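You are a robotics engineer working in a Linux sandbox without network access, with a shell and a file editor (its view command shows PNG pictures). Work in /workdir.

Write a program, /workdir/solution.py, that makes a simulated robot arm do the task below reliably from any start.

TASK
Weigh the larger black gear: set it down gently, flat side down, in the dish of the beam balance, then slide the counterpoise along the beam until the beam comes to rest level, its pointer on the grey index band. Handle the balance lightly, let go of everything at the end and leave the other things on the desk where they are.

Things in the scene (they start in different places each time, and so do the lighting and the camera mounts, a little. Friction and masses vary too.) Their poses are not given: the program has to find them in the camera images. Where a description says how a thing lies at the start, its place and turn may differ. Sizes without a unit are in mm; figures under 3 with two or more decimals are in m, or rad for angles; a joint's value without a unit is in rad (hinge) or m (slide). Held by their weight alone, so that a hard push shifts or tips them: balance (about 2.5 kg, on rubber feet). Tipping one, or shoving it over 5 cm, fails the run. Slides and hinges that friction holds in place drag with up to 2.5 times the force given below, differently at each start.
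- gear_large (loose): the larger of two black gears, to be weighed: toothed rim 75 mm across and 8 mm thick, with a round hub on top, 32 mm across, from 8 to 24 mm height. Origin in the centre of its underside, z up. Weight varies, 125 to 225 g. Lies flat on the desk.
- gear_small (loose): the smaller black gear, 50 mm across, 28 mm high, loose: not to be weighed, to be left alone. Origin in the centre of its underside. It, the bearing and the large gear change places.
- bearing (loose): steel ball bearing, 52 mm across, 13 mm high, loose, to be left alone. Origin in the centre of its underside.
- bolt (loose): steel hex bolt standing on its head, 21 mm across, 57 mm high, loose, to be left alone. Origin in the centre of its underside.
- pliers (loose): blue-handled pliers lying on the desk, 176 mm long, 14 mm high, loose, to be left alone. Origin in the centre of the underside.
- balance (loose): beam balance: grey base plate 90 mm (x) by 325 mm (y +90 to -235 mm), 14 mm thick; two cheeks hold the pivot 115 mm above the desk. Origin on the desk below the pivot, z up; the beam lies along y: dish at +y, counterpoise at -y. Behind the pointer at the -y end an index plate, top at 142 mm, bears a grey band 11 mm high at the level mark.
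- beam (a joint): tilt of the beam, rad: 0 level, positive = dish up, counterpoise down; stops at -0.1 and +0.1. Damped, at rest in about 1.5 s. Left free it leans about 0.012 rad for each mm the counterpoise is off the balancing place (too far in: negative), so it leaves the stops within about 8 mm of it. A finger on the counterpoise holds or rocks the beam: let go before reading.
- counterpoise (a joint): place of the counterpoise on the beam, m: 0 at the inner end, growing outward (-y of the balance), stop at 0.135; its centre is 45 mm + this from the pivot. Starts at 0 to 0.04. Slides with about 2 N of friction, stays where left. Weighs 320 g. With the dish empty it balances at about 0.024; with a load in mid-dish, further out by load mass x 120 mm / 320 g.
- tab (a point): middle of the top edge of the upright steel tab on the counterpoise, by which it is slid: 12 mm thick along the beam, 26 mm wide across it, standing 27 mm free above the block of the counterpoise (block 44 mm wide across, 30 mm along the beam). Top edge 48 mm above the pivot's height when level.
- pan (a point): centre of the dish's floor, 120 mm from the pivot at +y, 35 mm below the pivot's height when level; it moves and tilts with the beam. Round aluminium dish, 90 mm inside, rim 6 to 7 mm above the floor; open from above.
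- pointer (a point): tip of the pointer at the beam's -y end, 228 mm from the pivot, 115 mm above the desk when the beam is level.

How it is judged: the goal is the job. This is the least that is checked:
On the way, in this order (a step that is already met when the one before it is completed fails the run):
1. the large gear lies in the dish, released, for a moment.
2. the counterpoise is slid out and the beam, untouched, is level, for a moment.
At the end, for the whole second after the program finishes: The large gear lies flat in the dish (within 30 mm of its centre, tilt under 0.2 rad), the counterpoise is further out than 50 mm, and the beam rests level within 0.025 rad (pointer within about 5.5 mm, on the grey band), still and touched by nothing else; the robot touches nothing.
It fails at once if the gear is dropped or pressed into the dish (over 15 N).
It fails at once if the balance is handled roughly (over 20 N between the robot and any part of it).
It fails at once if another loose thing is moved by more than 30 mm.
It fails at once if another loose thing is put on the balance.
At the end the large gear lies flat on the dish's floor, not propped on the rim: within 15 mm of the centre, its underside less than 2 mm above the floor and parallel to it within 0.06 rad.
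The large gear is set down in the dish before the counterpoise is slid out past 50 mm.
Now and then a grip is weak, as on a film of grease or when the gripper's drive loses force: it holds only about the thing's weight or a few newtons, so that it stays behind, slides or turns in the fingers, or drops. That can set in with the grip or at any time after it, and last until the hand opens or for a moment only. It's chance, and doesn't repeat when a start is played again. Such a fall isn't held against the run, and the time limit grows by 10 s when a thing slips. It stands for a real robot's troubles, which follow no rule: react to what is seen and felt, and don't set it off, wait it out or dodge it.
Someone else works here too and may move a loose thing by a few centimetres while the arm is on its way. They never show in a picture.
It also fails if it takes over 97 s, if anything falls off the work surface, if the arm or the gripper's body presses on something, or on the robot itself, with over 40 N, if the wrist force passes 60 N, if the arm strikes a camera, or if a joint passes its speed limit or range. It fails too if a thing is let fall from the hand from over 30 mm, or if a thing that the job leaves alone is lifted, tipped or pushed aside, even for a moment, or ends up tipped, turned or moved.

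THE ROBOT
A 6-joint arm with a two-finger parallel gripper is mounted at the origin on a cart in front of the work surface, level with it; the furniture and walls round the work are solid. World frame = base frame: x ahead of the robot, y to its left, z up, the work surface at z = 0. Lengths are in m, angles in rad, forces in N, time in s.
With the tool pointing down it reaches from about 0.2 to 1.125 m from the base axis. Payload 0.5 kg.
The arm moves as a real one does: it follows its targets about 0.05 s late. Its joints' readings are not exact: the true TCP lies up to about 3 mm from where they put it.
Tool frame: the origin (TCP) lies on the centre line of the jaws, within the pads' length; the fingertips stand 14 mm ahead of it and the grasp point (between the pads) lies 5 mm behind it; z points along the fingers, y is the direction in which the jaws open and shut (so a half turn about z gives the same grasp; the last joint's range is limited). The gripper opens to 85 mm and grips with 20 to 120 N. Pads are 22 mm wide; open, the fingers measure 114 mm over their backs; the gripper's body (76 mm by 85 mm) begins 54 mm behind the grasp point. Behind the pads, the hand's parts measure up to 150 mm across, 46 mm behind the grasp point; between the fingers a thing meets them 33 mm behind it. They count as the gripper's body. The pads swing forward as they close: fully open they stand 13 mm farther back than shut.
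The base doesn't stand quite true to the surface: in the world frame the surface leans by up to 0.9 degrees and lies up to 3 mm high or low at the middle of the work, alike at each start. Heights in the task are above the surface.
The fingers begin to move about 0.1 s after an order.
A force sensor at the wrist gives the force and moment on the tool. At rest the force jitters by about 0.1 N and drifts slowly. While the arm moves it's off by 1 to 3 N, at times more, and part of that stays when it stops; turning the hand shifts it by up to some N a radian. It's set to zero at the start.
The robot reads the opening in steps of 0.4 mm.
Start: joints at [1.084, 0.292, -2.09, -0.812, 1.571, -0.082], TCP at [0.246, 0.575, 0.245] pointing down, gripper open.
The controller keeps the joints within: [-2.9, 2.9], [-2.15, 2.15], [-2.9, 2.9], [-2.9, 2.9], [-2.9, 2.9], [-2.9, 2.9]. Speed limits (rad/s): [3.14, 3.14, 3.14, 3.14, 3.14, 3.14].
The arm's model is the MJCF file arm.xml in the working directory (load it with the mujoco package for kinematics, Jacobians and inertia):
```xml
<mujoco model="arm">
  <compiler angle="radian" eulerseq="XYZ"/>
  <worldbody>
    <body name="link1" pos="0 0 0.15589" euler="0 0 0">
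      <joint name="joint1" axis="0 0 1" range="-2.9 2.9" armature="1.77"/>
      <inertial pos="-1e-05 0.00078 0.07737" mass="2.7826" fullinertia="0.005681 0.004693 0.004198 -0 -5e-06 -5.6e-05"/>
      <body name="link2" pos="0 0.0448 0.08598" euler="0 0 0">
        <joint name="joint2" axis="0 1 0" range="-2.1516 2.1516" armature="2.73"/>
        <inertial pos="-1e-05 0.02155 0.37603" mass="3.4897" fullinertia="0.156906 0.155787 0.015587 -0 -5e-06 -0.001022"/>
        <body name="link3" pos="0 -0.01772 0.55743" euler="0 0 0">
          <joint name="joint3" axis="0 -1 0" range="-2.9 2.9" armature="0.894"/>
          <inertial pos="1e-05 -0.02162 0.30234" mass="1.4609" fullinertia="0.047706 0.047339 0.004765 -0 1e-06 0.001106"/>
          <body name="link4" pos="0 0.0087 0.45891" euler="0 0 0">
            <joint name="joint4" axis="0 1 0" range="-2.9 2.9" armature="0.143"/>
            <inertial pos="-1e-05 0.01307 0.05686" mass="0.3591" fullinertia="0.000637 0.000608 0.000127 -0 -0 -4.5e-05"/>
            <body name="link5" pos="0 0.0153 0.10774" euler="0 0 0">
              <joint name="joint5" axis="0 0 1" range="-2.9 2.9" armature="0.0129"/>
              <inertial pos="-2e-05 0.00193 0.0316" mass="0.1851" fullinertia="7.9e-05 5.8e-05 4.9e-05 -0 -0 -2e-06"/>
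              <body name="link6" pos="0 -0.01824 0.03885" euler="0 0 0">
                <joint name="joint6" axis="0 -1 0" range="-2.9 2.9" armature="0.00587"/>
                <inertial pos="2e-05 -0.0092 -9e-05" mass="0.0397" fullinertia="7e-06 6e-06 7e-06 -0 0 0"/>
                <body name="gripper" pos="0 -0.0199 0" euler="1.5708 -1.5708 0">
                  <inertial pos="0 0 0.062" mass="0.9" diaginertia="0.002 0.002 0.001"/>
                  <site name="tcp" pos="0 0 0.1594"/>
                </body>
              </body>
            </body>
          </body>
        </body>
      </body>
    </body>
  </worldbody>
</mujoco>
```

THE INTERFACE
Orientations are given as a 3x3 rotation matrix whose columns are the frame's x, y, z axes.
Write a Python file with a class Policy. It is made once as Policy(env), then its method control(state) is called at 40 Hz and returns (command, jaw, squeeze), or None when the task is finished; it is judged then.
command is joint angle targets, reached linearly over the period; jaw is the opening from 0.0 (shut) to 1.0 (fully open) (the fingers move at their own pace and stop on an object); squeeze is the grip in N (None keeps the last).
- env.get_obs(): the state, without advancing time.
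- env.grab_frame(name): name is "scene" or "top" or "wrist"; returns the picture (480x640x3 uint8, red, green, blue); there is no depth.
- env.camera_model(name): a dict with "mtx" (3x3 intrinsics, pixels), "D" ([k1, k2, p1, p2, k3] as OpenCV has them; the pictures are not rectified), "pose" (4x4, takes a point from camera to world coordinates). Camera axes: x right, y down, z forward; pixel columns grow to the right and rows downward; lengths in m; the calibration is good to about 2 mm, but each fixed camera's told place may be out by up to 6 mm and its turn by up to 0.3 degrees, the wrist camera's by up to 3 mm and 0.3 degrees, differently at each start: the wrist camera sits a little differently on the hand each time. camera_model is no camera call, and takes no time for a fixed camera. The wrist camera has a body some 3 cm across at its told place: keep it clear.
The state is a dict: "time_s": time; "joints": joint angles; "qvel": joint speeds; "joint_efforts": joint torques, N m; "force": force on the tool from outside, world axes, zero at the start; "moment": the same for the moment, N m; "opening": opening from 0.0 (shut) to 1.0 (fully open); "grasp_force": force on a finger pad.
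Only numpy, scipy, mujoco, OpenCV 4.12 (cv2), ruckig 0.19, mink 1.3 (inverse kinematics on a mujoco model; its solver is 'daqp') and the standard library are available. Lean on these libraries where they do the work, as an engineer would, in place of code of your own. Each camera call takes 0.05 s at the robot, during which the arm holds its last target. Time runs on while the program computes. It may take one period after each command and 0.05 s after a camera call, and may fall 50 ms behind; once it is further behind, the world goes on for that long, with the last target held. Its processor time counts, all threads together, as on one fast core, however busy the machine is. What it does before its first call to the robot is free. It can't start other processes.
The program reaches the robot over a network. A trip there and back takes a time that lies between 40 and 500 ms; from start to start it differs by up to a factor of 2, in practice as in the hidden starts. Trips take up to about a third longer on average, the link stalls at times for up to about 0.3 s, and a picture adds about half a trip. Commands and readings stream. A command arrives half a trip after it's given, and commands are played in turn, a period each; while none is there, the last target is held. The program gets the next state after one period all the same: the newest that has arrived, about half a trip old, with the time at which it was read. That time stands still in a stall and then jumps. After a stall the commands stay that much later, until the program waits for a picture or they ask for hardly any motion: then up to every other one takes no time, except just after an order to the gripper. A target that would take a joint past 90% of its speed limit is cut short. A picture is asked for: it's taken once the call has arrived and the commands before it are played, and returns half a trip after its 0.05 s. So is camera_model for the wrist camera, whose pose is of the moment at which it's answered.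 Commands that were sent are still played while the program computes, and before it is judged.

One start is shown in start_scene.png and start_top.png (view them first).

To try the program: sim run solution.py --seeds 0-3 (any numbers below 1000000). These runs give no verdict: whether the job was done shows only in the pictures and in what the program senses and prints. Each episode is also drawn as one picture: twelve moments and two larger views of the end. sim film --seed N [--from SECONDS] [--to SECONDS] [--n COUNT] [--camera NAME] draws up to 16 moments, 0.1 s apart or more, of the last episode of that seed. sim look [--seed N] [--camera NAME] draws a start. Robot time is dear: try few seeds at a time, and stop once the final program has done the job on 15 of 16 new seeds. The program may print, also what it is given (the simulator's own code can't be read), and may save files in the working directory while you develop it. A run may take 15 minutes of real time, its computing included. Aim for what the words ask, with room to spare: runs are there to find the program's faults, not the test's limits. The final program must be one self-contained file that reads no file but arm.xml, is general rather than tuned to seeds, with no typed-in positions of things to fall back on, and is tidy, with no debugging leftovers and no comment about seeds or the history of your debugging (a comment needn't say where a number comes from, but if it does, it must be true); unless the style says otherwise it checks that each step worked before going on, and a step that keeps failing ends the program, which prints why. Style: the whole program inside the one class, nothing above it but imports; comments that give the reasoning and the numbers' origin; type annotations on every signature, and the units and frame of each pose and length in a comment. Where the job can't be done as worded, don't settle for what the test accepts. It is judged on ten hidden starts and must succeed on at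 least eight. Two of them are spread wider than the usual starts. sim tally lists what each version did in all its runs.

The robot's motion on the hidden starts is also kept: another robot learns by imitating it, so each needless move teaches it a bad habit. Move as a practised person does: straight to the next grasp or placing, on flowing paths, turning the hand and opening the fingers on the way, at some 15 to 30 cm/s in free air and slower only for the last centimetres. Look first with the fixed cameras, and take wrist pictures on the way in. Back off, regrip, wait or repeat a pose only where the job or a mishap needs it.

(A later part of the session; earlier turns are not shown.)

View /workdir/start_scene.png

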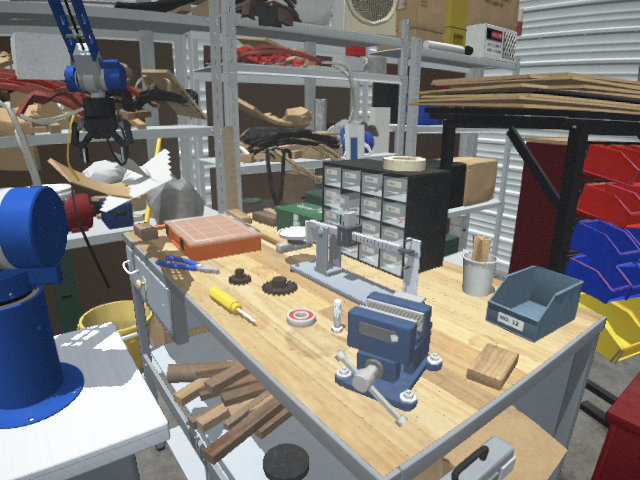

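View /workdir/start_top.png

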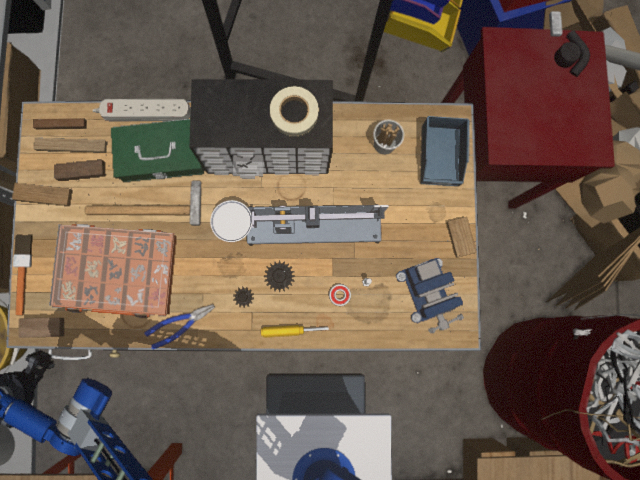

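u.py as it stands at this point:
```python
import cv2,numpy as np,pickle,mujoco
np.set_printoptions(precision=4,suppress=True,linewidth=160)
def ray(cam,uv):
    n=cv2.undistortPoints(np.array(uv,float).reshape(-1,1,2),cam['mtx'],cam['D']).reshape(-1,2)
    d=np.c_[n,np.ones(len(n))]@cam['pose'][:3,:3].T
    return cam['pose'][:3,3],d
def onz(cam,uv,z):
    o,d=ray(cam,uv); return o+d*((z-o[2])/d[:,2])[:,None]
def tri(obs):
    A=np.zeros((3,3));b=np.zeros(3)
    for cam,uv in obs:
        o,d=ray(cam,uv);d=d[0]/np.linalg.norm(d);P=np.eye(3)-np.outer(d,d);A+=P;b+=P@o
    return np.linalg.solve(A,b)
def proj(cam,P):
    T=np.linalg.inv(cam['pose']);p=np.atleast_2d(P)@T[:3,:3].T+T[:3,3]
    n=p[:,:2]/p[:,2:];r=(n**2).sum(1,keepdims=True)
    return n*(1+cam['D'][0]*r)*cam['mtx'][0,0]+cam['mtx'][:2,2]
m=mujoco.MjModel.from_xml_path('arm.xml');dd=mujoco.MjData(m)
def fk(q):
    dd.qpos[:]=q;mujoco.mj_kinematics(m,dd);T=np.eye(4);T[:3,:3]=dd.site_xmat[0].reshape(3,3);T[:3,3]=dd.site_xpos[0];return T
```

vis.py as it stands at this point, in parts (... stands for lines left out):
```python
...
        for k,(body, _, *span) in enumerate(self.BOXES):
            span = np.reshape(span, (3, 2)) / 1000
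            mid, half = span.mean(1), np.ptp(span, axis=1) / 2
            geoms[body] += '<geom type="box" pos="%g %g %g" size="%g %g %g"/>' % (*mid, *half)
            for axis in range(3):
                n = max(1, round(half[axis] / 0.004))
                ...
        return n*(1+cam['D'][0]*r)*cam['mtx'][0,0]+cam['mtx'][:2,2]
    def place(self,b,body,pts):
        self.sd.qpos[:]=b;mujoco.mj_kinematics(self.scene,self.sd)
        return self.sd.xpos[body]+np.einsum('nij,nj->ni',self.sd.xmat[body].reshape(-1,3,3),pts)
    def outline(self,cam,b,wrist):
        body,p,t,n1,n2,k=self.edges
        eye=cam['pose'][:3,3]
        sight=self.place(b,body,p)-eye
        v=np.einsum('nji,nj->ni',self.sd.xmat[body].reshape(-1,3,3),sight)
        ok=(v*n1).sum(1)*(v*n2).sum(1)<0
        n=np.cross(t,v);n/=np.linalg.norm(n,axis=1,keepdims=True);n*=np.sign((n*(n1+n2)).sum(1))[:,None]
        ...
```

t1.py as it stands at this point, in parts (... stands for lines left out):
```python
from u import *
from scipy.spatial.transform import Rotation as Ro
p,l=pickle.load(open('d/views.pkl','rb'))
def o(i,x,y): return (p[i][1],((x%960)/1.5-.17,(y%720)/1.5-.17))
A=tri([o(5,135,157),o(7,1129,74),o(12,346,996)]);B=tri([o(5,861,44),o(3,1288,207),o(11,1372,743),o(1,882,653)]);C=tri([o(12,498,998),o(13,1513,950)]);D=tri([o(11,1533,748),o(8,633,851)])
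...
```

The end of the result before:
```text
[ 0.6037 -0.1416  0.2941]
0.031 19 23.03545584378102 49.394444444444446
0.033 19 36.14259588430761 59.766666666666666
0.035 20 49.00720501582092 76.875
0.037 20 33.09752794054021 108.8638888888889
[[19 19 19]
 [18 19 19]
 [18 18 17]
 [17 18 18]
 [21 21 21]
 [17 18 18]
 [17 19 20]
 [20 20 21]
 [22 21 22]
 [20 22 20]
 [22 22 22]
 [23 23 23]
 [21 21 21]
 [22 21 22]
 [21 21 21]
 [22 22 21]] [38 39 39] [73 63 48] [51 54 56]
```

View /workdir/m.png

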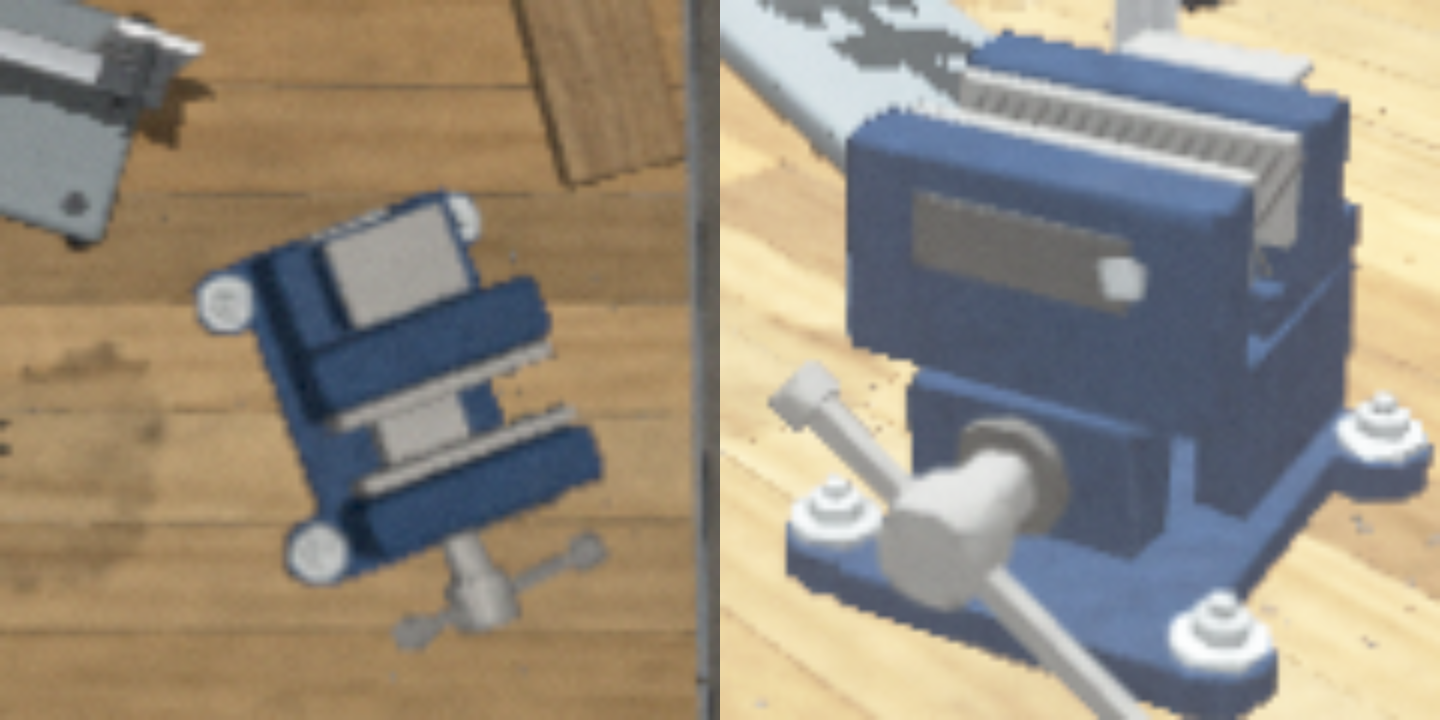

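```bash
cd /workdir; python3 -c "
from u import *
d=pickle.load(open('d/s1.pkl','rb'));T=d['top'][1];S=d['scene'][1]
print(tri([(T,(380+575/6,220+412/6)),(S,(325+(1256-720)/6,270+180/6))]),tri([(T,(380+365/6,220+490/6)),(S,(325+(900-720)/6,270+105/6))]))
"
cat > solution.py <<'E'
from collections.abc import Callable, Generator, Sequence
from typing import Any

import cv2
import mink
import mujoco
import numpy as np
import ruckig
from scipy.interpolate import BSpline
from scipy.spatial.transform import Rotation


class Policy:
    """Weighs the large gear on the beam balance.

    The gear is picked by its hub and set down by feel. The open jaws then straddle the
    counterpoise's tab and push it with one pad (the least grip, 20 N, is already all that the
    balance may bear); between pushes the wrist camera reads the tilt of the free beam.

    Lengths are in m, angles in rad, forces in N, and all is in the world frame unless noted.
      hand pose: [x, y, z, heading, rx, ry, lean]. xyz lies midway between the fingertips, heading
          is the azimuth of the camera's side, lean tips the hand towards that side about the jaw
          axis, and (rx, ry) is a rotation vector that tips the whole.
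      balance:   [x, y, z, rx, ry, yaw, tilt of the beam, place of the counterpoise].
      gear:      4x4, gear frame (centre of its underside, z up) to world.
      view:      a camera model (its "pose": camera to world) with its "image".
    """

    Steps = Generator[np.ndarray, None, Any]  # yields joint targets, one a period

    PERIOD = 0.025  # s
    SPEED = 0.28  # m/s in free air
    WRIST_RANGE = 2.78  # rad of the last joint's 2.9; the rest is for the hand's tipping
    FULL_OPENING = 0.085
    OPENING = 0.048  # 8 mm either side of the hub, and room for the tab to swing between the pads
    SQUEEZE = 40.0
    TIP = 0.013  # fingertips ahead of the TCP: 14 mm shut, about 1 mm less on the hub
    # With the camera on the robot's side and the hand leaning that way, the hand hardly reaches
    # past the dish towards the furniture behind, and the camera sees the beam from the side.
    LEAN = 0.22
    GRIP_HEIGHT = 0.0135  # fingertips over the gear's underside: a pad's low corner clears the rim by 3 mm
    PUSH_HEIGHT = 0.031  # fingertips in the beam's frame: 10 mm over the block, 17 mm down the tab
    TEETH = 20  # counted in wrist pictures
    STOP = 0.1  # rad, the beam's stops
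    TILT_PER_SLIDE = 12.0  # rad/m
    LEVEL = 0.012  # rad; half of what the grey band allows
    TILT, SLIDE = 6, 7  # places in the balance vector

    # Boxes of the balance as (body, x0, x1, y0, y1, z0, z1), mm in that body's frame. What the task
    # does not give was measured by fitting this model to wrist pictures from many sides.
    BOXES = (
        ("balance", -45, 45, -235, 90, 2.5, 14),  # base plate
        ("balance", -23, -15, -18, 18, 14, 126),  # cheeks
        ("balance", 15, 23, -18, 18, 14, 126),
        ("balance", 15.5, 20.5, -235, -203, 14, 142),  # index plate
        ("beam", -5.6, 5.6, -204, 66, -8, 8),  # bar
        ("beam", -5.6, 5.6, -217, -204, -2.5, 2.5),  # pointer
        ("beam", -6.5, 13.5, -228, -217, -2.5, 2.5),
        ("beam", -15, 15, 63, 69, -43, 9),  # the dish's hanger
        ("poise", -22, 22, -15, 15, -21, 21),  # block
        ("poise", -13, 13, -6, 6, 21, 48),  # tab
    )
    BEVEL = 0.0015  # radius of the boxes' edges
    RIM_RADIUS, RIM_HEIGHT = 0.0486, -0.0283  # outer top edge of the dish, beam frame

    def __init__(self, env: Any) -> None:
        self.env = env
        self.arm = mujoco.MjModel.from_xml_path("arm.xml")
        self.arm_data = mujoco.MjData(self.arm)
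        self.ik = mink.Configuration(self.arm)
        self.ik_task = mink.FrameTask("tcp", "site", position_cost=1.0, orientation_cost=0.3)
        self.ik_limits = [mink.ConfigurationLimit(self.arm, min_distance_from_limits=0.02)]
        self._build_scene()

        self.state = env.get_obs()
        self.fresh_for = 0  # periods since the last new reading
        self.ik.update(self.state["joints"])
        tcp = self._tcp()
        self.mount = np.linalg.inv(tcp) @ env.camera_model("wrist")["pose"]  # camera to tool frame
        self.pose = np.r_[tcp[:3, 3] + self.TIP * tcp[:3, 2], np.arctan2(tcp[1, 0], tcp[0, 0]), 0, 0, 0]
        self.opening = self.FULL_OPENING
        self.balance = np.zeros(8)
        self.steps = self._job()

    def control(self, state: dict) -> tuple[np.ndarray, float, float] | None:
        self.fresh_for = 0 if state["time_s"] > self.state["time_s"] else self.fresh_for + 1
        self.state = state
        try:
            return next(self.steps), self.opening / self.FULL_OPENING, self.SQUEEZE
        except StopIteration:
            return None
        except RuntimeError as reason:
            print(f"Giving up: {reason}")
            return None

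    # ---------------------------------------------------------------- the job

    def _job(self) -> Steps:
        top = self._look("top")
        self.balance = self._find_balance(top)
        gear = self._find_gear(top, [self._frame([0.55, 0, 0])], 0.45)  # all the desk in easy reach
        if gear is None:
            raise RuntimeError("the large gear is not in the top picture")
        self.clutter = self._map_clutter(top, gear)
        # The last joint falls short of a half turn either way, so the camera gets to the robot's
        # side by turning the way that leaves the jaws best in line with the beam.
        along = self._at("beam", [0, -0.13, 0], self.balance)
        self.turn = -1 if self.balance[5] - self._arm_azimuth(along) > 0.1 else 1
        self.opening = self.OPENING

        for _ in range(5):
            gear = yield from self._pick(gear)
            if (yield from self._place(gear)):
                break
            gear = yield from self._recover()
            if self._in_dish(gear):
                break
        else:
            raise RuntimeError("the gear would not stay in the hand or lie flat in the dish")
        yield from self._level_beam()

    def _pick(self, gear: np.ndarray) -> Steps:
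        """Closes the jaws on the hub; returns the gear's pose as last seen."""
        for _ in range(4):
            grasp = self._choose_grasp(gear)
            yield from self._fly(self._raised(grasp, 0.06))
            seen = self._find_gear(self._look("wrist"), [gear], 0.1)
            if seen is None:
                gear = yield from self._recover()
                continue
            moved = np.linalg.norm(seen[:2, 3] - gear[:2, 3])
            gear = seen
            if moved > 0.06:  # seen at the edge of the picture only
                continue
            grasp = self._choose_grasp(gear, self.pose[3])
            path = [self._raised(grasp, 0.06 if moved > 0.015 else 0.04), self._raised(grasp, 0.025), grasp]
            if (yield from self._move(path, 0.16, (0.012, 0.05), self._bump(8.0))):
                self.opening = 0.0
                yield from self._wait(0.9, lambda: self.state["grasp_force"] > 0.6 * self.SQUEEZE)
                if self._holding():
                    return gear
                self.opening = self.OPENING
                yield from self._wait(0.4)
            print("The jaws missed the hub; looking again.")
            yield from self._move([self._raised(self.pose, 0.06)])
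        raise RuntimeError("the gear could not be grasped")

    def _place(self, gear: np.ndarray) -> Steps:
        """Carries the gear to the dish and lets it go there; returns whether it lies flat in it."""
        in_hand = np.linalg.inv(self._tcp()) @ gear
        for _ in range(3):
            # From above the highest the dish can stand, the camera sees both the gear and the dish.
            over = self._pose_in_dish()
            over[:3] = self._at("beam", [0, 0.122, 0.034], self._with(tilt=-self.STOP))
            if not (yield from self._fly(over, in_hand, lambda: not self._holding())):
                return False
            view = self._look("wrist")
            held = self._find_gear(view, [self._tcp() @ in_hand], 0.015)
            if held is None or not self._holding():
                return False
            in_hand = np.linalg.inv(self._tcp()) @ held
            before = self.balance
            self._track_balance(view, held, lost=True)
            if np.linalg.norm(self.balance[:2] - before[:2]) < 0.025:
                break

        # Gear and dish come from one picture, so the camera's own error cancels. The gear pushes the
        # dish down to its stop, so the hand is tipped to suit that, and follows the dish's swing.
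        down = self._pose_in_dish(in_hand)
        floor = self._body("beam", self._with(tilt=-self.STOP))[:3, :3]
        path = [down + np.r_[floor @ [0, y, z], 0, 0, 0, 0] for y, z in ((0.004, 0.04), (0.002, 0.018), (0, 0.004))]
        bump = self._bump(5.0)
        if (yield from self._move(path, 0.12, (0.006, 0.03), lambda: bump() or not self._holding(), end=0.006)):
            touch = self._bump(2.5)
            below = down - np.r_[0.004 * floor[:, 2], 0, 0, 0, 0]
            yield from self._move([below], 0.006, guard=lambda: touch() or not self._holding(), careful=True)
        if not self._holding():
            return False
        self.opening = self.OPENING
        yield from self._wait(0.8, lambda: self.state["opening"] * self.FULL_OPENING > self.OPENING - 0.005)

        # On the way to the tab there is a place from which both the dish and the counterpoise show.
        self.balance[self.TILT] = -self.STOP
        midway = self._pose_at_tab(0.0, -self.STOP)
        midway[:3] = self._at("balance", [0, 0.02, 0.205], self.balance)
        midway[3] = self._heading(midway[:3])
        yield from self._move([self._raised(self.pose, 0.05), self._raised(self.pose, 0.11), midway])
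        yield from self._wait(0.1)
        view = self._look("wrist")
        gear = self._find_gear(view, [self._pan()], 0.03)
        self._track_balance(view, gear)
        return gear is not None and self._in_dish(gear)

    def _recover(self) -> Steps:
        """Finds the gear again after a mishap; returns its pose."""
        print("The gear is not where it should be; looking for it.")
        if self._holding():
            raise RuntimeError("the jaws hold something that does not look like the gear")
        self.opening = self.OPENING
        for height in (0.2, 0.3):
            pose = self._raised(self.pose, max(height - self.pose[2], 0.0))
            pose[4:6] = 0
            yield from self._move([pose])
            yield from self._wait(0.4)  # for the gear and the beam to come to rest
            for name in ("wrist", "top"):
                view = self._look(name)
                planes = [self._frame(np.r_[self.pose[:2], self.balance[2] + z]) for z in (0, 0.014)]
                gear = self._find_gear(view, planes + [self._pan()], 0.3)
                if gear is not None:
                    if name == "wrist":
                        self._track_balance(view, gear, needed=False)
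                    return gear
        raise RuntimeError("the gear is nowhere to be seen")

    def _level_beam(self) -> Steps:
        """Slides the counterpoise until the free beam rests level."""
        goal = 0.024 + 0.175 * 0.12 / 0.32  # the balancing place for a gear of middling weight
        low, high = 0.0, 0.135  # the balancing place lies between these
        error = 0.0  # how much further out the camera finds the counterpoise than the pad put it
        yield from self._move([self._raised(self._rest_pose(), 0.035), self._raised(self._rest_pose(), 0.02), self._rest_pose()],
                              0.2, (0.01, 0.06), self._bump(6.0))
        for _ in range(10):
            pushed_to = yield from self._push(goal, error)
            tilt = yield from self._read_beam()
            place = self.balance[self.SLIDE]
            error = float(np.clip(place - pushed_to, -0.006, 0.006))
            print(f"Counterpoise at {place * 1000:.1f} mm, beam at {tilt:+.3f} rad.")
            if abs(tilt) < self.LEVEL:
                yield from self._move([self._raised(self.pose, 0.04)], 0.15)
                return
            if abs(tilt) < self.STOP - 0.012:
                goal = place - tilt / self.TILT_PER_SLIDE
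            elif tilt < 0:  # on a stop it is at least 8 mm off; 13 mm on reaches all likely weights
                low = place
                goal = min(place + 0.013, (low + high) / 2)
            else:
                high = place
                goal = max(place - 0.013, (low + high) / 2)
        raise RuntimeError("the beam would not come level")

    def _push(self, goal: float, error: float) -> Steps:
        """Pushes the counterpoise to goal and lets go; returns the place the pad got to."""
        tilt, place = self.balance[self.TILT:]
        way = 1 if goal > place else -1
        start = self._pose_at_tab(place - error - way * 0.003, tilt, way)
        end = self._pose_at_tab(goal - error, tilt, way)
        outward = -self._body("beam", self.balance)[:3, 1]
        shortfalls = []

        def shortfall() -> float:
            shortfalls.append(way * outward @ (end[:3] - self._fingertips()))
            return shortfalls[-1]

        bump = self._bump(12.0)
        yield from self._move([start], 0.08, guard=bump, end=0.012)
        if (yield from self._move([end], 0.07, (0.003, 0.01), bump, careful=True)):
            yield from self._wait(0.6, lambda: shortfall() < 0.0003)
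        shortfall()
        self.balance[self.SLIDE] = goal - way * min(shortfalls)
        clear = self.pose - np.r_[way * 0.005 * outward, 0, 0, 0, 0]
        yield from self._move([clear, self._rest_pose(error)], 0.08)
        return self.balance[self.SLIDE] - error

    def _read_beam(self) -> Steps:
        """Waits for the free beam to settle; returns its tilt."""
        yield from self._wait(0.9)
        last = np.inf
        for _ in range(8):
            self._track_balance(self._look("wrist"), None)
            tilt = self.balance[self.TILT]
            if abs(tilt - last) < 0.003:
                return tilt
            last = tilt
            yield from self._wait(0.15)
        raise RuntimeError("the beam does not come to rest")

    def _holding(self) -> bool:
        return 0.026 < self.state["opening"] * self.FULL_OPENING < 0.038  # the hub is 32 mm across

    def _in_dish(self, gear: np.ndarray) -> bool:
        """The gear has 7.5 mm of play; propped on the rim it would be off centre, high and tipped."""
        local = np.linalg.inv(self._pan()) @ gear
        return bool(np.hypot(*local[:2, 3]) < 0.0085 and abs(local[2, 3]) < 0.006)

    # ---------------------------------------------------------------- where the hand should be

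    def _arm_azimuth(self, point: np.ndarray) -> float:
        """First joint's angle with the hand over point; the hand is 51 mm left of the arm's plane."""
        return np.arctan2(point[1], point[0]) - np.arcsin(0.051 / np.hypot(*point[:2]))

    def _heading(self, point: np.ndarray) -> float:
        """The reachable heading at point nearest to jaws along the beam, camera on the robot's side."""
        azimuth = self._arm_azimuth(point)
        return np.clip(self.balance[5] + self.turn * np.pi, azimuth - self.WRIST_RANGE, azimuth + self.WRIST_RANGE)

    def _pose_on(self, gear: np.ndarray, heading: float) -> np.ndarray:
        """Hand pose that holds the hub of a gear lying at that pose."""
        up = gear[:3, 2]
        return np.r_[gear[:3, 3] + self.GRIP_HEIGHT * up, heading, -up[1], up[0], self.LEAN]

    def _pose_in_dish(self, in_hand: np.ndarray | None = None) -> np.ndarray:
        """Hand pose that lays the gear (in_hand: gear to tool frame) in the dish, down on its stop."""
        pan = self._pan()
        pose = self._pose_on(pan, self._heading(pan[:3, 3]))
        if in_hand is not None:
            skew = np.cross((self._tool(pose) @ in_hand)[:3, 2], pan[:3, 2])[:2]
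            if np.linalg.norm(skew) > 0.06:  # turned in the fingers, more than the camera can be out
                pose[4:6] += skew
            pose[:3] += pan[:3, 3] - (self._tool(pose) @ in_hand)[:3, 3]
        return pose

    def _pose_at_tab(self, place: float, tilt: float, way: int = 1) -> np.ndarray:
        """Hand pose with a pad just on the tab, to push it out (way 1) or in (-1)."""
        balance = self._with(tilt=tilt, slide=place)
        inward = self._body("balance", balance)[:3, 1]
        face, top = (self._at("poise", [0, way * 0.006, z], balance) for z in (self.PUSH_HEIGHT, 0.047))
        heading = self._heading(face)
        askew = heading - balance[5] - self.turn * np.pi
        # The upright pad meets the tab's top edge if that leans to it; held askew, it leads with a
        # corner, 11 mm from its middle.
        lead = max(way * inward @ (top - face), 0.0) + 0.011 * abs(np.sin(askew))
        jaw_axis = np.array([np.sin(heading), -np.cos(heading), 0])  # towards the dish
        return np.r_[face + way * (lead * inward - self.OPENING / 2 * jaw_axis), heading, 0, 0, self.LEAN]

    def _rest_pose(self, error: float = 0.0) -> np.ndarray:
        """Hand pose astride the tab that leaves the beam free from stop to stop."""
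        return self._pose_at_tab(self.balance[self.SLIDE] - error - 0.007, -self.STOP)

    def _choose_grasp(self, gear: np.ndarray, present: float | None = None) -> np.ndarray:
        """Grasp with room round the hand and, where there is a choice, the least turning."""
        azimuth = self._arm_azimuth(gear[:3, 3])
        wanted = self._heading(self._pan()[:3, 3]) if present is None else present
        best, least = None, np.inf
        for heading in np.clip(wanted + np.arange(-28, 29) * 0.2, azimuth - self.WRIST_RANGE, azimuth + self.WRIST_RANGE):
            pose = self._pose_on(gear, heading)
            room = min(self._clearance(self._raised(pose, z)) for z in (0, 0.03, 0.06))
            tool = self._tool(pose)
            knuckles = [tool[:2, 3] + s * tool[:2, 1] for s in (-0.065, -0.045, 0.045, 0.065)]
            gaps = [self._gap(0, p) for p in knuckles] + [self._gap(1, (tool @ self.mount)[:2, 3])]
            cost = abs(heading - wanted) + 300 * max(0.018 - room, 0) + 60 * max(0.025 - min(gaps), 0)
            if cost < least:
                best, least = pose, cost
        return best

    def _gap(self, layer: int, point: np.ndarray) -> float:
        """Distance from point (xy) to the nearest thing on that layer of the clutter map."""
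        origin, step, layers = self.clutter
        row, col = np.clip(np.round((point - origin) / step).astype(int), 0, len(layers[layer]) - 1)
        return float(layers[layer][row, col])

    @staticmethod
    def _raised(pose: np.ndarray, height: float) -> np.ndarray:
        return pose + np.r_[0, 0, height, 0, 0, 0, 0]

    # ---------------------------------------------------------------- motion

    @staticmethod
    def _frame(origin: Sequence[float], rotvec: Sequence[float] = (0, 0, 0)) -> np.ndarray:
        frame = np.eye(4)
        frame[:3, :3], frame[:3, 3] = cv2.Rodrigues(np.array(rotvec, float))[0], origin
        return frame

    def _tool(self, pose: np.ndarray) -> np.ndarray:
        """Tool frame to world for a hand pose."""
        return (self._frame(pose[:3], [*pose[4:6], 0]) @ self._frame([0, 0, 0], [0, 0, pose[3]])
                @ self._frame([0, 0, 0], [0, pose[6], 0]) @ self._frame([0, 0, self.TIP], [np.pi, 0, 0]))

    def _tcp(self) -> np.ndarray:
        """Tool frame to world as the joints read now."""
        self.arm_data.qpos[:] = self.state["joints"]
        mujoco.mj_kinematics(self.arm, self.arm_data)
        frame = self._frame(self.arm_data.site_xpos[0])
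        frame[:3, :3] = self.arm_data.site_xmat[0].reshape(3, 3)
        return frame

    def _fingertips(self) -> np.ndarray:
        return (self._tcp() @ [0, 0, self.TIP, 1])[:3]

    def _joints(self, pose: np.ndarray) -> np.ndarray:
        """Makes pose the hand's target; returns the joint angles for it."""
        self.pose = pose
        self.ik_task.set_target(mink.SE3.from_matrix(self._tool(pose)))
        for _ in range(2):
            step = mink.solve_ik(self.ik, [self.ik_task], 1.0, "daqp", 1e-8, limits=self.ik_limits)
            self.ik.integrate_inplace(step, 1.0)
        if np.linalg.norm(self.ik_task.compute_error(self.ik)[:3]) > 0.01:
            raise RuntimeError("the path leaves the arm's reach")
        return self.ik.q

    def _curve(self, path: Sequence[np.ndarray]) -> BSpline:
        """Smooth curve from the present pose to the last of path, drawn towards the others."""
        points = np.array([self.pose, *path])
        degree = min(3, len(path))
        knots = np.r_[[0] * degree, np.linspace(0, 1, len(points) - degree + 1), [1] * degree]
        return BSpline(knots, points, degree)

    def _move(self, path: Sequence[np.ndarray], speed: float = SPEED, finish: tuple[float, float] | None = None,
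              guard: Callable[[], bool] | None = None, end: float = 0.0, careful: bool = False) -> Steps:
        """Follows path; returns False if guard stopped it.

        finish is the length and speed of a slower last stretch, and end the speed to hand on to the
        next move. A careful move waits while the link stalls, so as not to press on blindly.
        """
        poses = self._curve(path)(np.linspace(0, 1, 200))
        # A radian counts as 0.14 m, which keeps the wrist to about 2 rad/s.
        strides = np.linalg.norm(np.diff(poses, axis=0) * np.r_[[1] * 3, [0.14] * 4], axis=1)
        lengths = np.r_[0, np.cumsum(strides)]
        total = lengths[-1]
        legs = [(total, speed, end)]
        if finish is not None:
            legs = [(total - finish[0], speed, finish[1])] * (total > 2 * finish[0]) + [(total, finish[1], end)]
        timer, given, result = ruckig.Ruckig(1, self.PERIOD), ruckig.InputParameter(1), ruckig.OutputParameter(1)
        given.current_velocity, given.max_acceleration, given.max_jerk = [self.pace], [0.8], [5.0]
        self.pace = 0.0
        for length, top_speed, last_speed in legs:
            given.target_position, given.max_velocity, given.target_velocity = [length], [top_speed], [last_speed]
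            working = True
            while working:
                if guard is not None and guard():
                    yield from self._halt(given.current_velocity[0], poses, lengths, given.current_position[0])
                    return False
                if not (careful and self.fresh_for > 2):
                    working = timer.update(given, result) == ruckig.Result.Working
                    result.pass_to_input(given)
                yield self._joints(np.array([np.interp(given.current_position[0], lengths, c) for c in poses.T]))
        self.pace = end
        return True

    pace = 0.0

    def _halt(self, speed: float, poses: np.ndarray, lengths: np.ndarray, at: float) -> Steps:
        """Stops a move: by braking if nothing is touched, else by giving back what the arm lags."""
        if self.bumped:
            self.bumped = False
            self.pose = np.r_[self._fingertips(), self.pose[3:]]
            yield self._joints(self.pose)
            return
        while speed > 0:
            at, speed = at + speed * self.PERIOD, speed - 1.5 * self.PERIOD
            yield self._joints(np.array([np.interp(at, lengths, c) for c in poses.T]))

    bumped = False

    def _fly(self, goal: np.ndarray, in_hand: np.ndarray | None = None, guard: Callable[[], bool] | None = None) -> Steps:
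        """Goes to goal on the lowest arc that clears the balance, and settles for a picture."""
        best, most = [goal], -np.inf
        for extra in (0.0, 0.03, 0.06, 0.1, 0.15):
            path = [goal]
            if self.pose[2] < 0.09 + extra or extra > 0:
                # Straight up first: the tallest loose thing, the bolt, is 57 mm high.
                height = max(self.pose[2], 0.11) + extra
                path = [self._raised(self.pose, (height - self.pose[2]) * share) for share in (0.5, 1)]
                path += [self._raised(goal, max(height - goal[2], 0)), goal]
            if np.linalg.norm(goal[:2] - self.pose[:2]) < 0.03:
                path = [goal]
            rooms = [self._clearance(p, in_hand) for p in self._curve(path)(np.linspace(0, 1, 30))]
            if min(rooms) > most + 0.001:
                best, most = path, min(rooms)
            if most >= min(0.02, rooms[0], rooms[-1]) - 0.003:
                break
        if not (yield from self._move(best, guard=guard)):
            return False
        yield from self._wait(0.1)
        return True

    def _wait(self, seconds: float, until: Callable[[], bool] | None = None) -> Steps:
        for _ in range(round(seconds / self.PERIOD)):
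            if until is not None and until():
                return
            yield self.ik.q

    def _bump(self, limit: float) -> Callable[[], bool]:
        """A guard that trips once the wrist force has changed by limit from what it is now."""
        rest = np.array(self.state["force"])

        def tripped() -> bool:
            self.bumped = bool(np.linalg.norm(self.state["force"] - rest) > limit)
            return self.bumped

        return tripped

    # ---------------------------------------------------------------- model of the scene

    def _build_scene(self) -> None:
        """Builds the balance, hand and gear for sight lines and clearances, and lists the balance's edges."""
        geoms = {"balance": "", "beam": "", "poise": ""}
        edges = []  # (body, point, direction, the two faces' normals, bevel), body frame, every 8 mm
        axes = np.eye(3)
        for body, *span in self.BOXES:
            span = np.reshape(span, (3, 2)) / 1000
            middle, half = span.mean(axis=1), np.ptp(span, axis=1) / 2
            geoms[body] += '<geom type="box" pos="%g %g %g" size="%g %g %g"/>' % (*middle, *half)
            for axis in range(3):
                count = max(1, round(half[axis] / 0.004))
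                edges += [(list(geoms).index(body) + 1, middle + half * (a + b + u * axes[axis]), axes[axis], a, b, self.BEVEL)
                          for a in (axes[axis - 1], -axes[axis - 1]) for b in (axes[axis - 2], -axes[axis - 2])
                          for u in (2 * np.arange(count) + 1) / count - 1]
        for angle in np.arange(60) * np.pi / 30:  # the bright top of the rim shows all the way round
            out = np.array([np.cos(angle), np.sin(angle), 0])
            edges.append((2, self.RIM_RADIUS * out + [0, 0.12, self.RIM_HEIGHT], np.cross(axes[2], out), out, axes[2], 0))
        self.edges = [np.array(column) for column in zip(*edges)]
        fingers = "".join(f"""
            <geom type="capsule" size="0.011" fromto="0 {s * 0.030} 0.002 0 {s * 0.030} -0.03"/>
            <geom type="capsule" size="0.017" fromto="0 {s * 0.034} -0.032 0 {s * 0.054} -0.052"/>
            <geom type="capsule" size="0.017" fromto="0 {s * 0.054} -0.052 0 {s * 0.035} -0.09"/>""" for s in (-1, 1))
        self.scene = mujoco.MjModel.from_xml_string(f"""<mujoco>
            <default><geom contype="0" margin="0.03"/><default class="moved"><geom contype="1" conaffinity="0"/></default></default>
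            <worldbody>
              <body name="balance">{geoms["balance"]}
                <joint type="slide" axis="1 0 0"/><joint type="slide" axis="0 1 0"/><joint type="slide" axis="0 0 1"/>
                <joint axis="1 0 0"/><joint axis="0 1 0"/><joint axis="0 0 1"/>
                <body name="beam" pos="0 0 0.115"><joint axis="1 0 0"/>{geoms["beam"]}
                  <geom type="cylinder" pos="0 0.12 -0.034" size="0.048 0.005"/>
                  <body name="poise" pos="0 -0.045 0"><joint type="slide" axis="0 -1 0"/>{geoms["poise"]}</body>
                </body>
              </body>
              <body name="hand" mocap="true" childclass="moved">{fingers}
                <geom type="capsule" size="0.044" fromto="0 0 -0.1 0 0 -0.2"/>
                <geom size="0.022" pos="0.078 0.011 -0.13" group="1"/>
              </body>
              <body name="gear" mocap="true" childclass="moved">
                <geom type="cylinder" pos="0 0 0.004" size="0.0385 0.004"/>
                <geom type="cylinder" pos="0 0 0.016" size="0.016 0.008"/>
              </body>
            </worldbody></mujoco>""")
        self.scene_data = mujoco.MjData(self.scene)

    def _arrange(self, tool: np.ndarray, gear: np.ndarray | None) -> None:
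        """Puts the model's hand and gear in place; without a pose the gear goes far below the desk."""
        for index, frame in enumerate((tool, self._frame([0, 0, -5]) if gear is None else gear)):
            self.scene_data.mocap_pos[index] = frame[:3, 3]
            mujoco.mju_mat2Quat(self.scene_data.mocap_quat[index], frame[:3, :3].flatten())

    def _clearance(self, pose: np.ndarray, in_hand: np.ndarray | None = None) -> float:
        """Distance, up to 30 mm, from the hand at pose and what it holds to the balance."""
        tool = self._tool(pose)
        self._arrange(tool, None if in_hand is None else tool @ in_hand)
        self._set_balance(self.balance)
        mujoco.mj_collision(self.scene, self.scene_data)
        return float(np.min(self.scene_data.contact.dist, initial=0.03))

    def _set_balance(self, balance: np.ndarray) -> None:
        self.scene_data.qpos[:] = balance
        mujoco.mj_kinematics(self.scene, self.scene_data)

    def _with(self, tilt: float, slide: float | None = None) -> np.ndarray:
        return np.r_[self.balance[:6], tilt, self.balance[self.SLIDE] if slide is None else slide]

    def _body(self, name: str, balance: np.ndarray) -> np.ndarray:
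        """That body's frame to world."""
        self._set_balance(balance)
        body = self.scene_data.body(name)
        frame = self._frame(body.xpos)
        frame[:3, :3] = body.xmat.reshape(3, 3)
        return frame

    def _at(self, name: str, point: Sequence[float], balance: np.ndarray) -> np.ndarray:
        """World position of a point given in that body's frame."""
        return (self._body(name, balance) @ [*point, 1])[:3]

    def _pan(self) -> np.ndarray:
        """Frame of the middle of the dish's floor, with the dish down on its stop."""
        return self._body("beam", self._with(tilt=-self.STOP)) @ self._frame([0, 0.12, -0.035])

    def _world(self, balance: np.ndarray, bodies: np.ndarray, points: np.ndarray) -> np.ndarray:
        """World positions of points, each given in its own body's frame."""
        self._set_balance(balance)
        turns = self.scene_data.xmat[bodies].reshape(-1, 3, 3)
        return self.scene_data.xpos[bodies] + np.einsum("nij,nj->ni", turns, points)

    # ---------------------------------------------------------------- pictures

    def _look(self, name: str) -> dict:
        image = self.env.grab_frame(name)
        self.state = self.env.get_obs()
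        if name == "wrist":
            return {**self.wrist_lens, "pose": self._tcp() @ self.mount, "image": image}
        return {**self.env.camera_model(name), "image": image}

    @staticmethod
    def _project(view: dict, points: np.ndarray) -> np.ndarray:
        """Pixels of world points. The lenses have radial distortion only, capped far outside the picture."""
        local = (points - view["pose"][:3, 3]) @ view["pose"][:3, :3]
        flat = local[..., :2] / np.maximum(local[..., 2:], 0.01)
        r2 = np.minimum((flat * flat).sum(axis=-1, keepdims=True), 1.5)
        return flat * (1 + r2 * (view["D"][0] + r2 * view["D"][1])) * np.diag(view["mtx"])[:2] + view["mtx"][:2, 2]

    @staticmethod
    def _sample(image: np.ndarray, pixels: np.ndarray) -> np.ndarray:
        """Interpolated values of image at an array of pixels of any shape."""
        grid = pixels.reshape(-1, *pixels.shape[-2:]).astype(np.float32)
        values = cv2.remap(image, grid, None, cv2.INTER_LINEAR, borderMode=cv2.BORDER_REPLICATE)
        return values.reshape(pixels.shape[:-1] + image.shape[2:])

    def _rectify(self, view: dict, image: np.ndarray, plane: np.ndarray, span: float, step: float) -> tuple[np.ndarray, np.ndarray]:
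        """Image as it falls on the xy plane of a frame (rows along x), and each cell's world position."""
        ticks = np.arange(-span, span, step)
        points = plane[:3, 3] + ticks[:, None, None] * plane[:3, 0] + ticks[:, None] * plane[:3, 1]
        return self._sample(image, self._project(view, points)), points

    @staticmethod
    def _warmth(image: np.ndarray) -> np.ndarray:
        """Red less blue for its brightness: wood has it in light and shade alike, metal has none."""
        red, _, blue = cv2.split(image.astype(np.float32))
        return (red - blue) / (red + blue + 10)

    def _map_clutter(self, view: dict, gear: np.ndarray) -> tuple[np.ndarray, float, list[np.ndarray]]:
        """Distance maps round the gear (origin xy, cell size, layers): to any thing, and to bulky things."""
        step = 0.003
        warmth, points = self._rectify(view, self._warmth(view["image"]), self._frame(gear[:3, 3] + [0, 0, 0.03]), 0.3, step)
        things = (warmth < 0.1) & (np.linalg.norm(points[..., :2] - gear[:2, 3], axis=-1) > 0.045)
        # The balance is left out: its own model gives truer clearances.
        local = (points - self.balance[:3]) @ self._body("balance", self.balance)[:3, :3]
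        things &= (np.abs(local[..., 0]) > 0.06) | (np.abs(local[..., 1] + 0.035) > 0.22)
        things &= points[..., 0] > gear[0, 3] - 0.09
        masks = [cv2.morphologyEx(things.astype(np.uint8), cv2.MORPH_OPEN, np.ones((n, n), np.uint8)) for n in (3, 19)]
        return points[0, 0, :2], step, [cv2.distanceTransform(1 - mask, cv2.DIST_L2, 3) * step for mask in masks]

    # ---------------------------------------------------------------- seeing the gear

    def _find_gear(self, view: dict, planes: Sequence[np.ndarray], span: float) -> np.ndarray | None:
        """Pose of the large gear if it lies on one of these frames, within span of the origin.

        Nothing else has 20 black teeth at that radius, and half of them suffice to match.
        """
        red, _, blue = cv2.split(view["image"].astype(np.float32))
        shade = red + np.abs(red - blue)  # low for black only: shaded wood is still brown
        step = 0.0015
        x, y = np.mgrid[-27:28, -27:28] * step
        radius = np.hypot(x, y)
        ring, disc = np.abs(radius - 0.0345) < 0.003, radius < 0.028
        teeth = ring * np.exp(1j * self.TEETH * np.arctan2(y, x)) / ring.sum()
        best, gear = 0.04, None
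        for plane in planes:
            flat, points = self._rectify(view, shade, plane @ self._frame([0, 0, 0.005]), span + 0.04, step)
            black = np.clip((110 - flat) / 60, 0, 1)
            real, imaginary, filled = (cv2.filter2D(black, -1, k) for k in (teeth.real, teeth.imag, disc / disc.sum()))
            score = np.hypot(real, imaginary) * (filled > 0.7)
            cell = np.unravel_index(score.argmax(), score.shape)
            if score[cell] > best:
                best, gear = score[cell], plane.copy()
                gear[:3, 3] = points[cell] - 0.005 * plane[:3, 2]
        self.match = best
        if gear is None or np.linalg.norm(view["pose"][:3, 3] - gear[:3, 3]) > 0.6:
            return gear  # from afar the teeth are too few pixels to tell height or tilt
        return self._fit_gear(view, shade, gear)

    def _fit_gear(self, view: dict, shade: np.ndarray, gear: np.ndarray) -> np.ndarray | None:
        """Fits position and tilt to the tips of the teeth; their spread in the picture gives the height."""
        angles = (np.arange(self.TEETH)[:, None] + np.linspace(-0.5, 0.5, 15)) * 2 * np.pi / self.TEETH
        outward = np.stack([np.cos(angles), np.sin(angles), 0 * angles], axis=-1)
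        radii = np.arange(0.027, 0.046, 0.0002)
        spread = np.array([0.01, 0.01, 0.008, 0.04, 0.04])  # of x, y, z and the two tilts about the guess
        offset = np.zeros(5)

        def pixels(change: np.ndarray, points: np.ndarray) -> np.ndarray:
            frame = gear @ self._frame(change[:3], [*change[3:], 0])
            return self._project(view, points @ frame[:3, :3].T + frame[:3, 3])

        for tolerance in (0.002, 0.001, 0.0005, 0.0004):
            # A tooth's lower edge makes the outline on the near side, its upper edge on the far side.
            eye = np.linalg.solve(gear, view["pose"][:, 3])[:3]
            edge = np.where((outward @ eye > 0.0375)[..., None], [0, 0, self.TIP_LOW], [0, 0, self.TIP_HIGH])
            profiles = self._sample(shade, pixels(offset, outward[:, :, None] * radii[:, None] + edge[:, :, None])).min(axis=1)
            inside, outside = profiles[:, :20].mean(axis=1), profiles[:, -10:].mean(axis=1)
            beyond = profiles > np.minimum((inside + outside) / 2, inside + 40)[:, None]
            misses = radii[beyond.argmax(axis=1)] - self.TIP_RADIUS
            clear = (outside > inside + 25) & (inside < 80)
            tips = outward[:, 7] * self.TIP_RADIUS + edge[:, 7]
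            at = pixels(offset, tips)
            normal = (pixels(offset, tips + 1e-4 * np.cross([0, 0, 1], outward[:, 7])) - at)[:, ::-1] * [1, -1]
            scale = ((pixels(offset, tips + 1e-4 * outward[:, 7]) - at) * normal).sum(axis=1)
            slopes = np.stack([((pixels(offset + e, tips) - at) * normal).sum(axis=1) / scale for e in 1e-4 * np.eye(5)], axis=1)
            step = self._robust_step(slopes, misses, clear / 0.0003**2, tolerance, spread, -offset)
            offset = offset + step
        self.gfit = (offset, np.sum(clear & (np.abs(misses - slopes @ step) < 0.0008)), misses * clear)
        if np.sum(clear & (np.abs(misses - slopes @ step) < 0.0008)) < 7:
            return None
        return gear @ self._frame(offset[:3], [*offset[3:], 0])

    TIP_RADIUS, TIP_LOW, TIP_HIGH = 0.0375, 0.0, 0.008

    @staticmethod
    def _robust_step(slopes: np.ndarray, misses: np.ndarray, weights: np.ndarray, tolerance: float,
                     spread: np.ndarray, to_prior: np.ndarray) -> np.ndarray:
        """Gauss-Newton step that discounts misses beyond tolerance and is held to a prior of that spread."""
        step = np.zeros(len(spread))
        for _ in range(6):
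            weighted = slopes.T * (weights / (1 + ((misses - slopes @ step) / tolerance) ** 2))
            step = np.linalg.solve(weighted @ slopes + np.diag(spread**-2), weighted @ misses + to_prior / spread**2)
        return step

    # ---------------------------------------------------------------- seeing the balance

    def _find_balance(self, view: dict) -> np.ndarray:
        """Finds the balance from above: grey discs are tried as the dish, with the beam every way round."""
        self._prepare(view)
        self._arrange(self._tcp(), None)
        step = 0.003
        grey = (np.abs(self._warmth(view["image"])) < 0.1) * np.sqrt(view["image"][..., 1].astype(np.float32))
        flat, points = self._rectify(view, grey, self._frame([0.55, 0, 0.087]), 0.45, step)
        radius = np.hypot(*np.mgrid[-22:23, -22:23]) * step
        disc, ring = radius < 0.046, (radius > 0.052) & (radius < 0.066)
        score = cv2.filter2D(flat, -1, disc / disc.sum() - ring / ring.sum())
        guesses = []
        for _ in range(4):
            row, col = np.unravel_index(score.argmax(), score.shape)
            cv2.circle(score, (int(col), int(row)), 15, 0, -1)
            x, y = points[row, col, :2]
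            guesses += [[x + 0.12 * np.sin(yaw), y - 0.12 * np.cos(yaw), 0, 0, 0, yaw, 0, 0.02] for yaw in np.arange(-1.5, 1.5, 0.025)]
        guesses = np.array(guesses)
        field = self._edge_field(view, 1.5)
        outline = self._outline(view, guesses[60])
        balance = guesses[np.argmax([self._support(field, *self._edge_pixels(view, guess, *outline)) for guess in guesses])]
        balance = self._search(view, balance, {self.TILT: (0.1, 0.05), self.SLIDE: (0.024, 0.002)}, 1.0)
        balance, fit = self._refine(view, balance, np.array([0.01, 0.01, 0.001, 0.003, 0.003, 0.05, 0.05, 0.005]), (3, 2, 2))
        if fit < 0.4:
            raise RuntimeError("the balance is not in the top picture")
        return balance

    def _track_balance(self, view: dict, gear: np.ndarray | None, lost: bool = False, needed: bool = True) -> None:
        """Updates the balance from a wrist picture. If lost, or if the fit is poor, it is searched for widely."""
        self._prepare(view)
        self._arrange(self._tcp(), gear)
        spread = np.array([0.004, 0.004, 0.004, 0.008, 0.008, 0.015, 0.05, 0.004])
        for wide in (True,) if lost else (False, True):
            balance = self.balance
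            if wide:
                balance = self._search(view, balance, {0: (0.048, 0.003), 1: (0.048, 0.003), 5: (0.09, 0.03)}, 4.0)
                balance = self._search(view, balance, {0: (0.006, 0.002), 1: (0.006, 0.002), 2: (0.009, 0.003), 5: (0.03, 0.015)}, 3.0)
            balance = self._search(view, balance, {self.TILT: (0.21, 0.007), self.SLIDE: (0.012, 0.001)}, 2.0)
            balance, fit = self._refine(view, balance, spread, (9, 6, 4, 3, 2))
            self.fit = fit
            if fit > 0.5:
                self.balance = balance
                return
        if needed:
            raise RuntimeError("the wrist camera cannot make out the balance")

    @staticmethod
    def _prepare(view: dict) -> None:
        """Adds "tones": brightness and two colour channels, on a root scale so that edges in shade count."""
        root = cv2.GaussianBlur(cv2.sqrt(view["image"].astype(np.float32)), (0, 0), 0.7)
        view["tones"] = cv2.transform(root, np.array([[1 / 3, 1 / 3, 1 / 3], [1.5, 0, -1.5], [-0.75, 1.5, -0.75]]))
        gx, gy = (cv2.Sobel(view["tones"], -1, *order, ksize=1) for order in ((1, 0), (0, 1)))
        xx, yy, xy = (cv2.transform(a * b, np.ones((1, 3))) for a, b in ((gx, gx), (gy, gy), (gx, gy)))
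        view["edges"] = cv2.merge([(xx - yy) / (xx + yy + 0.5), 2 * xy / (xx + yy + 0.5)])

    @staticmethod
    def _edge_field(view: dict, blur: float) -> np.ndarray:
        """Cosine and sine of twice the edges' normal angle, faint edges counting nearly as much as strong."""
        field = cv2.GaussianBlur(view["edges"], (0, 0), blur)
        field[[0, -1]], field[:, [0, -1]] = 0, 0
        return field

    def _support(self, field: np.ndarray, pixels: np.ndarray, along: np.ndarray) -> np.ndarray:
        """How well edges at pixels (... x n x 2), running along these directions, agree with the picture."""
        x, y = (along / np.linalg.norm(along, axis=1, keepdims=True)).T
        return np.einsum("...ij,ij->...", self._sample(field, pixels), np.c_[y * y - x * x, -2 * x * y])

    def _outline(self, view: dict, balance: np.ndarray) -> tuple[np.ndarray, np.ndarray, np.ndarray]:
        """Bodies, points and directions (body frames) of the outlines that the camera can see."""
        bodies, points, directions, face_a, face_b, bevel = self.edges
        eye = view["pose"][:3, 3]
        sight = self._world(balance, bodies, points) - eye
        sight = np.einsum("nji,nj->ni", self.scene_data.xmat[bodies].reshape(-1, 3, 3), sight)
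        out = np.cross(directions, sight)
        out *= (np.sign((out * (face_a + face_b)).sum(axis=1)) / np.linalg.norm(out, axis=1))[:, None]
        rays = self._world(balance, bodies, points + 0.0005 * out) - eye
        pixels = self._project(view, rays + eye)
        seen = ((sight * face_a).sum(axis=1) * (sight * face_b).sum(axis=1) < 0) | (bevel == 0)
        seen &= ((pixels > 5) & (pixels < [635, 475])).all(axis=1)
        groups = np.array([1, 0, 0, 0, 0, 0], np.uint8)  # all but the camera's own body
        for i in np.flatnonzero(seen):
            far = np.linalg.norm(rays[i])
            hit = mujoco.mj_ray(self.scene, self.scene_data, eye, rays[i] / far, groups, 1, -1, None)
            seen[i] = hit < 0 or hit > far + (0.004 if bevel[i] else -0.002)
        return bodies[seen], (points + bevel[:, None] * (out - face_a - face_b))[seen], directions[seen]

    def _edge_pixels(self, view: dict, balance: np.ndarray, bodies: np.ndarray, points: np.ndarray,
                     directions: np.ndarray) -> tuple[np.ndarray, np.ndarray]:
        """Pixels of outline points, and the picture's step for 3 mm along each edge."""
        pixels = self._project(view, self._world(balance, bodies, points))
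        return pixels, self._project(view, self._world(balance, bodies, points + 0.003 * directions)) - pixels

    def _search(self, view: dict, balance: np.ndarray, grid: dict[int, tuple[float, float]], blur: float) -> np.ndarray:
        """Best balance on a grid of {index: (half range, step)} about the given one."""
        bodies, points, directions = self._outline(view, balance)
        if len(bodies) < 20:
            return balance
        _, along = self._edge_pixels(view, balance, bodies, points, directions)
        here = self._world(balance, bodies, points)
        units = np.eye(8)[list(grid)]
        slopes = np.array([(self._world(balance + 1e-5 * unit, bodies, points) - here).ravel() / 1e-5 for unit in units])
        ticks = [np.arange(-half, half + step / 2, step) for half, step in grid.values()]
        changes = np.stack(np.meshgrid(*ticks), axis=-1).reshape(-1, len(grid))
        changes = changes[np.abs((balance + changes @ units)[:, self.TILT]) <= max(self.STOP + 0.008, abs(balance[self.TILT]))]
        pixels = self._project(view, here + (changes @ slopes).reshape(len(changes), -1, 3))
        return balance + changes[self._support(self._edge_field(view, blur), pixels, along).argmax()] @ units

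    def _refine(self, view: dict, prior: np.ndarray, spread: np.ndarray, reaches: Sequence[int]) -> tuple[np.ndarray, float]:
        """Pulls the outlines onto the nearest edges within reaches (pixels); also returns the share that fits."""
        balance = prior
        for reach in reaches:
            bodies, points, directions = self._outline(view, balance)
            if len(bodies) < 20:
                return prior, 0.0
            pixels, along = self._edge_pixels(view, balance, bodies, points, directions)
            normal = along[:, ::-1] * [1, -1] / np.linalg.norm(along, axis=1, keepdims=True)
            # Averaging along the edge tones down wood grain and the ragged rims of shadows.
            across = np.arange(-reach - 2, reach + 3)
            patch = (pixels[:, None, None] + np.linspace(-1, 1, 5)[:, None, None] * along[:, None, None]
                     + across[:, None] * normal[:, None, None])
            profile = self._sample(view["tones"], patch).mean(axis=1)
            contrast = np.linalg.norm(profile[:, 2:] - profile[:, :-2], axis=2)
            left, middle, right = contrast[:, :-2], contrast[:, 1:-1], contrast[:, 2:]
            merit = middle / (middle + 0.6) * ((middle >= left) & (middle > right)) * np.exp(-(across[2:-2] / reach) ** 2)
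            peak = np.arange(len(bodies)), merit.argmax(axis=1)
            found = merit[peak] > 0
            curvature = np.minimum(left[peak] - 2 * middle[peak] + right[peak], -1e-6)
            misses = across[2:-2][peak[1]] + found * 0.5 * (left[peak] - right[peak]) / curvature
            weights = found * middle[peak] ** 2 / (middle[peak] ** 2 + 0.25)
            slopes = np.stack([((self._project(view, self._world(balance + e, bodies, points)) - pixels) * normal).sum(axis=1) / 1e-5
                               for e in 1e-5 * np.eye(8)], axis=1)
            step = self._robust_step(slopes, misses, weights, 0.3 * reach, spread, prior - balance)
            balance = balance + step
        return balance, float(np.mean(weights * (np.abs(misses - slopes @ step) < 1)))
E
python3 - <<'E'
s=open('/workdir/solution.py').read()
s=s.replace('''        self.mount = np.linalg.inv(tcp) @ env.camera_model("wrist")["pose"]''','''        self.wrist_lens = env.camera_model("wrist")
        self.mount = np.linalg.inv(tcp) @ self.wrist_lens["pose"]''')
open('/workdir/solution.py','w').write(s)
E
cat > off.py <<'E'
from u import *
import time
from solution import Policy
def mk(d):
    class Env:
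        def get_obs(s): return d['obs']
        def camera_model(s,n): return d[n][1]
        def grab_frame(s,n): return d[n][0]
    return Policy(Env())
def draw(P,view,b=None,gear=None,z=1.5):
    o=cv2.resize(((view['image'][:,:,::-1]/255.)**.65*255).astype('u1'),None,fx=z,fy=z,interpolation=cv2.INTER_CUBIC)
    def dots(pts,c):
        for u in (P._project(view,pts)+.5)*z-.5: cv2.circle(o,tuple(np.round(u*16).astype(int)),int(14*z**.5),c,-1,cv2.LINE_AA,4)
    if b is not None:
        bo,p,t=P._outline(view,b);dots(P._world(b,bo,p),(0,0,255))
    if gear is not None:
        a=np.arange(60)*np.pi/30
        for r,h in((.0375,0),(.0375,.008),(.016,.024)): dots(np.c_[r*np.cos(a),r*np.sin(a),0*a+h]@gear[:3,:3].T+gear[:3,3],(0,255,0))
    return o
if __name__=='__main__':
  ims=[]
  for k in (0,1):
    d=pickle.load(open(f'd/s{k}.pkl','rb'));P=mk(d);v=P._look('top');t=time.process_time()
    P.balance=P._find_balance(v);t1=time.process_time();g=P._find_gear(v,[P._frame([.55,0,0])],.45);print(P.balance,g[:3,3],P.match,t1-t,time.process_time()-t1)
    ims.append(draw(P,v,P.balance,g))
  p,l=pickle.load(open('d/views.pkl','rb'));b0=P.balance
  for i in (0,1,11):
    v={**p[i][1],'image':p[i][0]};t=time.process_time();G=P._find_gear(v,[g],.1);print(G[:3,3],G[:3,2],P.match,P.gfit[:2],time.process_time()-t);print(P.gfit[2]*1000)
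    if i<2: ims.append(draw(P,v,None,G))
  for i in (2,3,4,5,7,8):
    v={**p[i][1],'image':p[i][0]};P.state=p[i][2];P.balance=b0+[.02,-.02,0,0,0,0,0,0];t=time.process_time();P._track_balance(v,None,True);print(P.balance,P.fit,time.process_time()-t)
    if i in(3,5): ims.append(draw(P,v,P.balance))
  cv2.imwrite('m.png',np.vstack([np.hstack(ims[i:i+2]) for i in (0,2,4)]))
E
OMP_NUM_THREADS=1 OPENBLAS_NUM_THREADS=1 python3 off.py
```

```text
[ 0.4351 -0.2958  0.1152] [ 0.4056 -0.2164  0.1154]
Traceback (most recent call last):
  File "/workdir/off.py", line 24, in <module>
    P.balance=P._find_balance(v);t1=time.process_time();g=P._find_gear(v,[P._frame([.55,0,0])],.45);print(P.balance,g[:3,3],P.match,t1-t,time.process_time()-t1)
                                                                                                                    ~^^^^^^
TypeError: 'NoneType' object is not subscriptable
```

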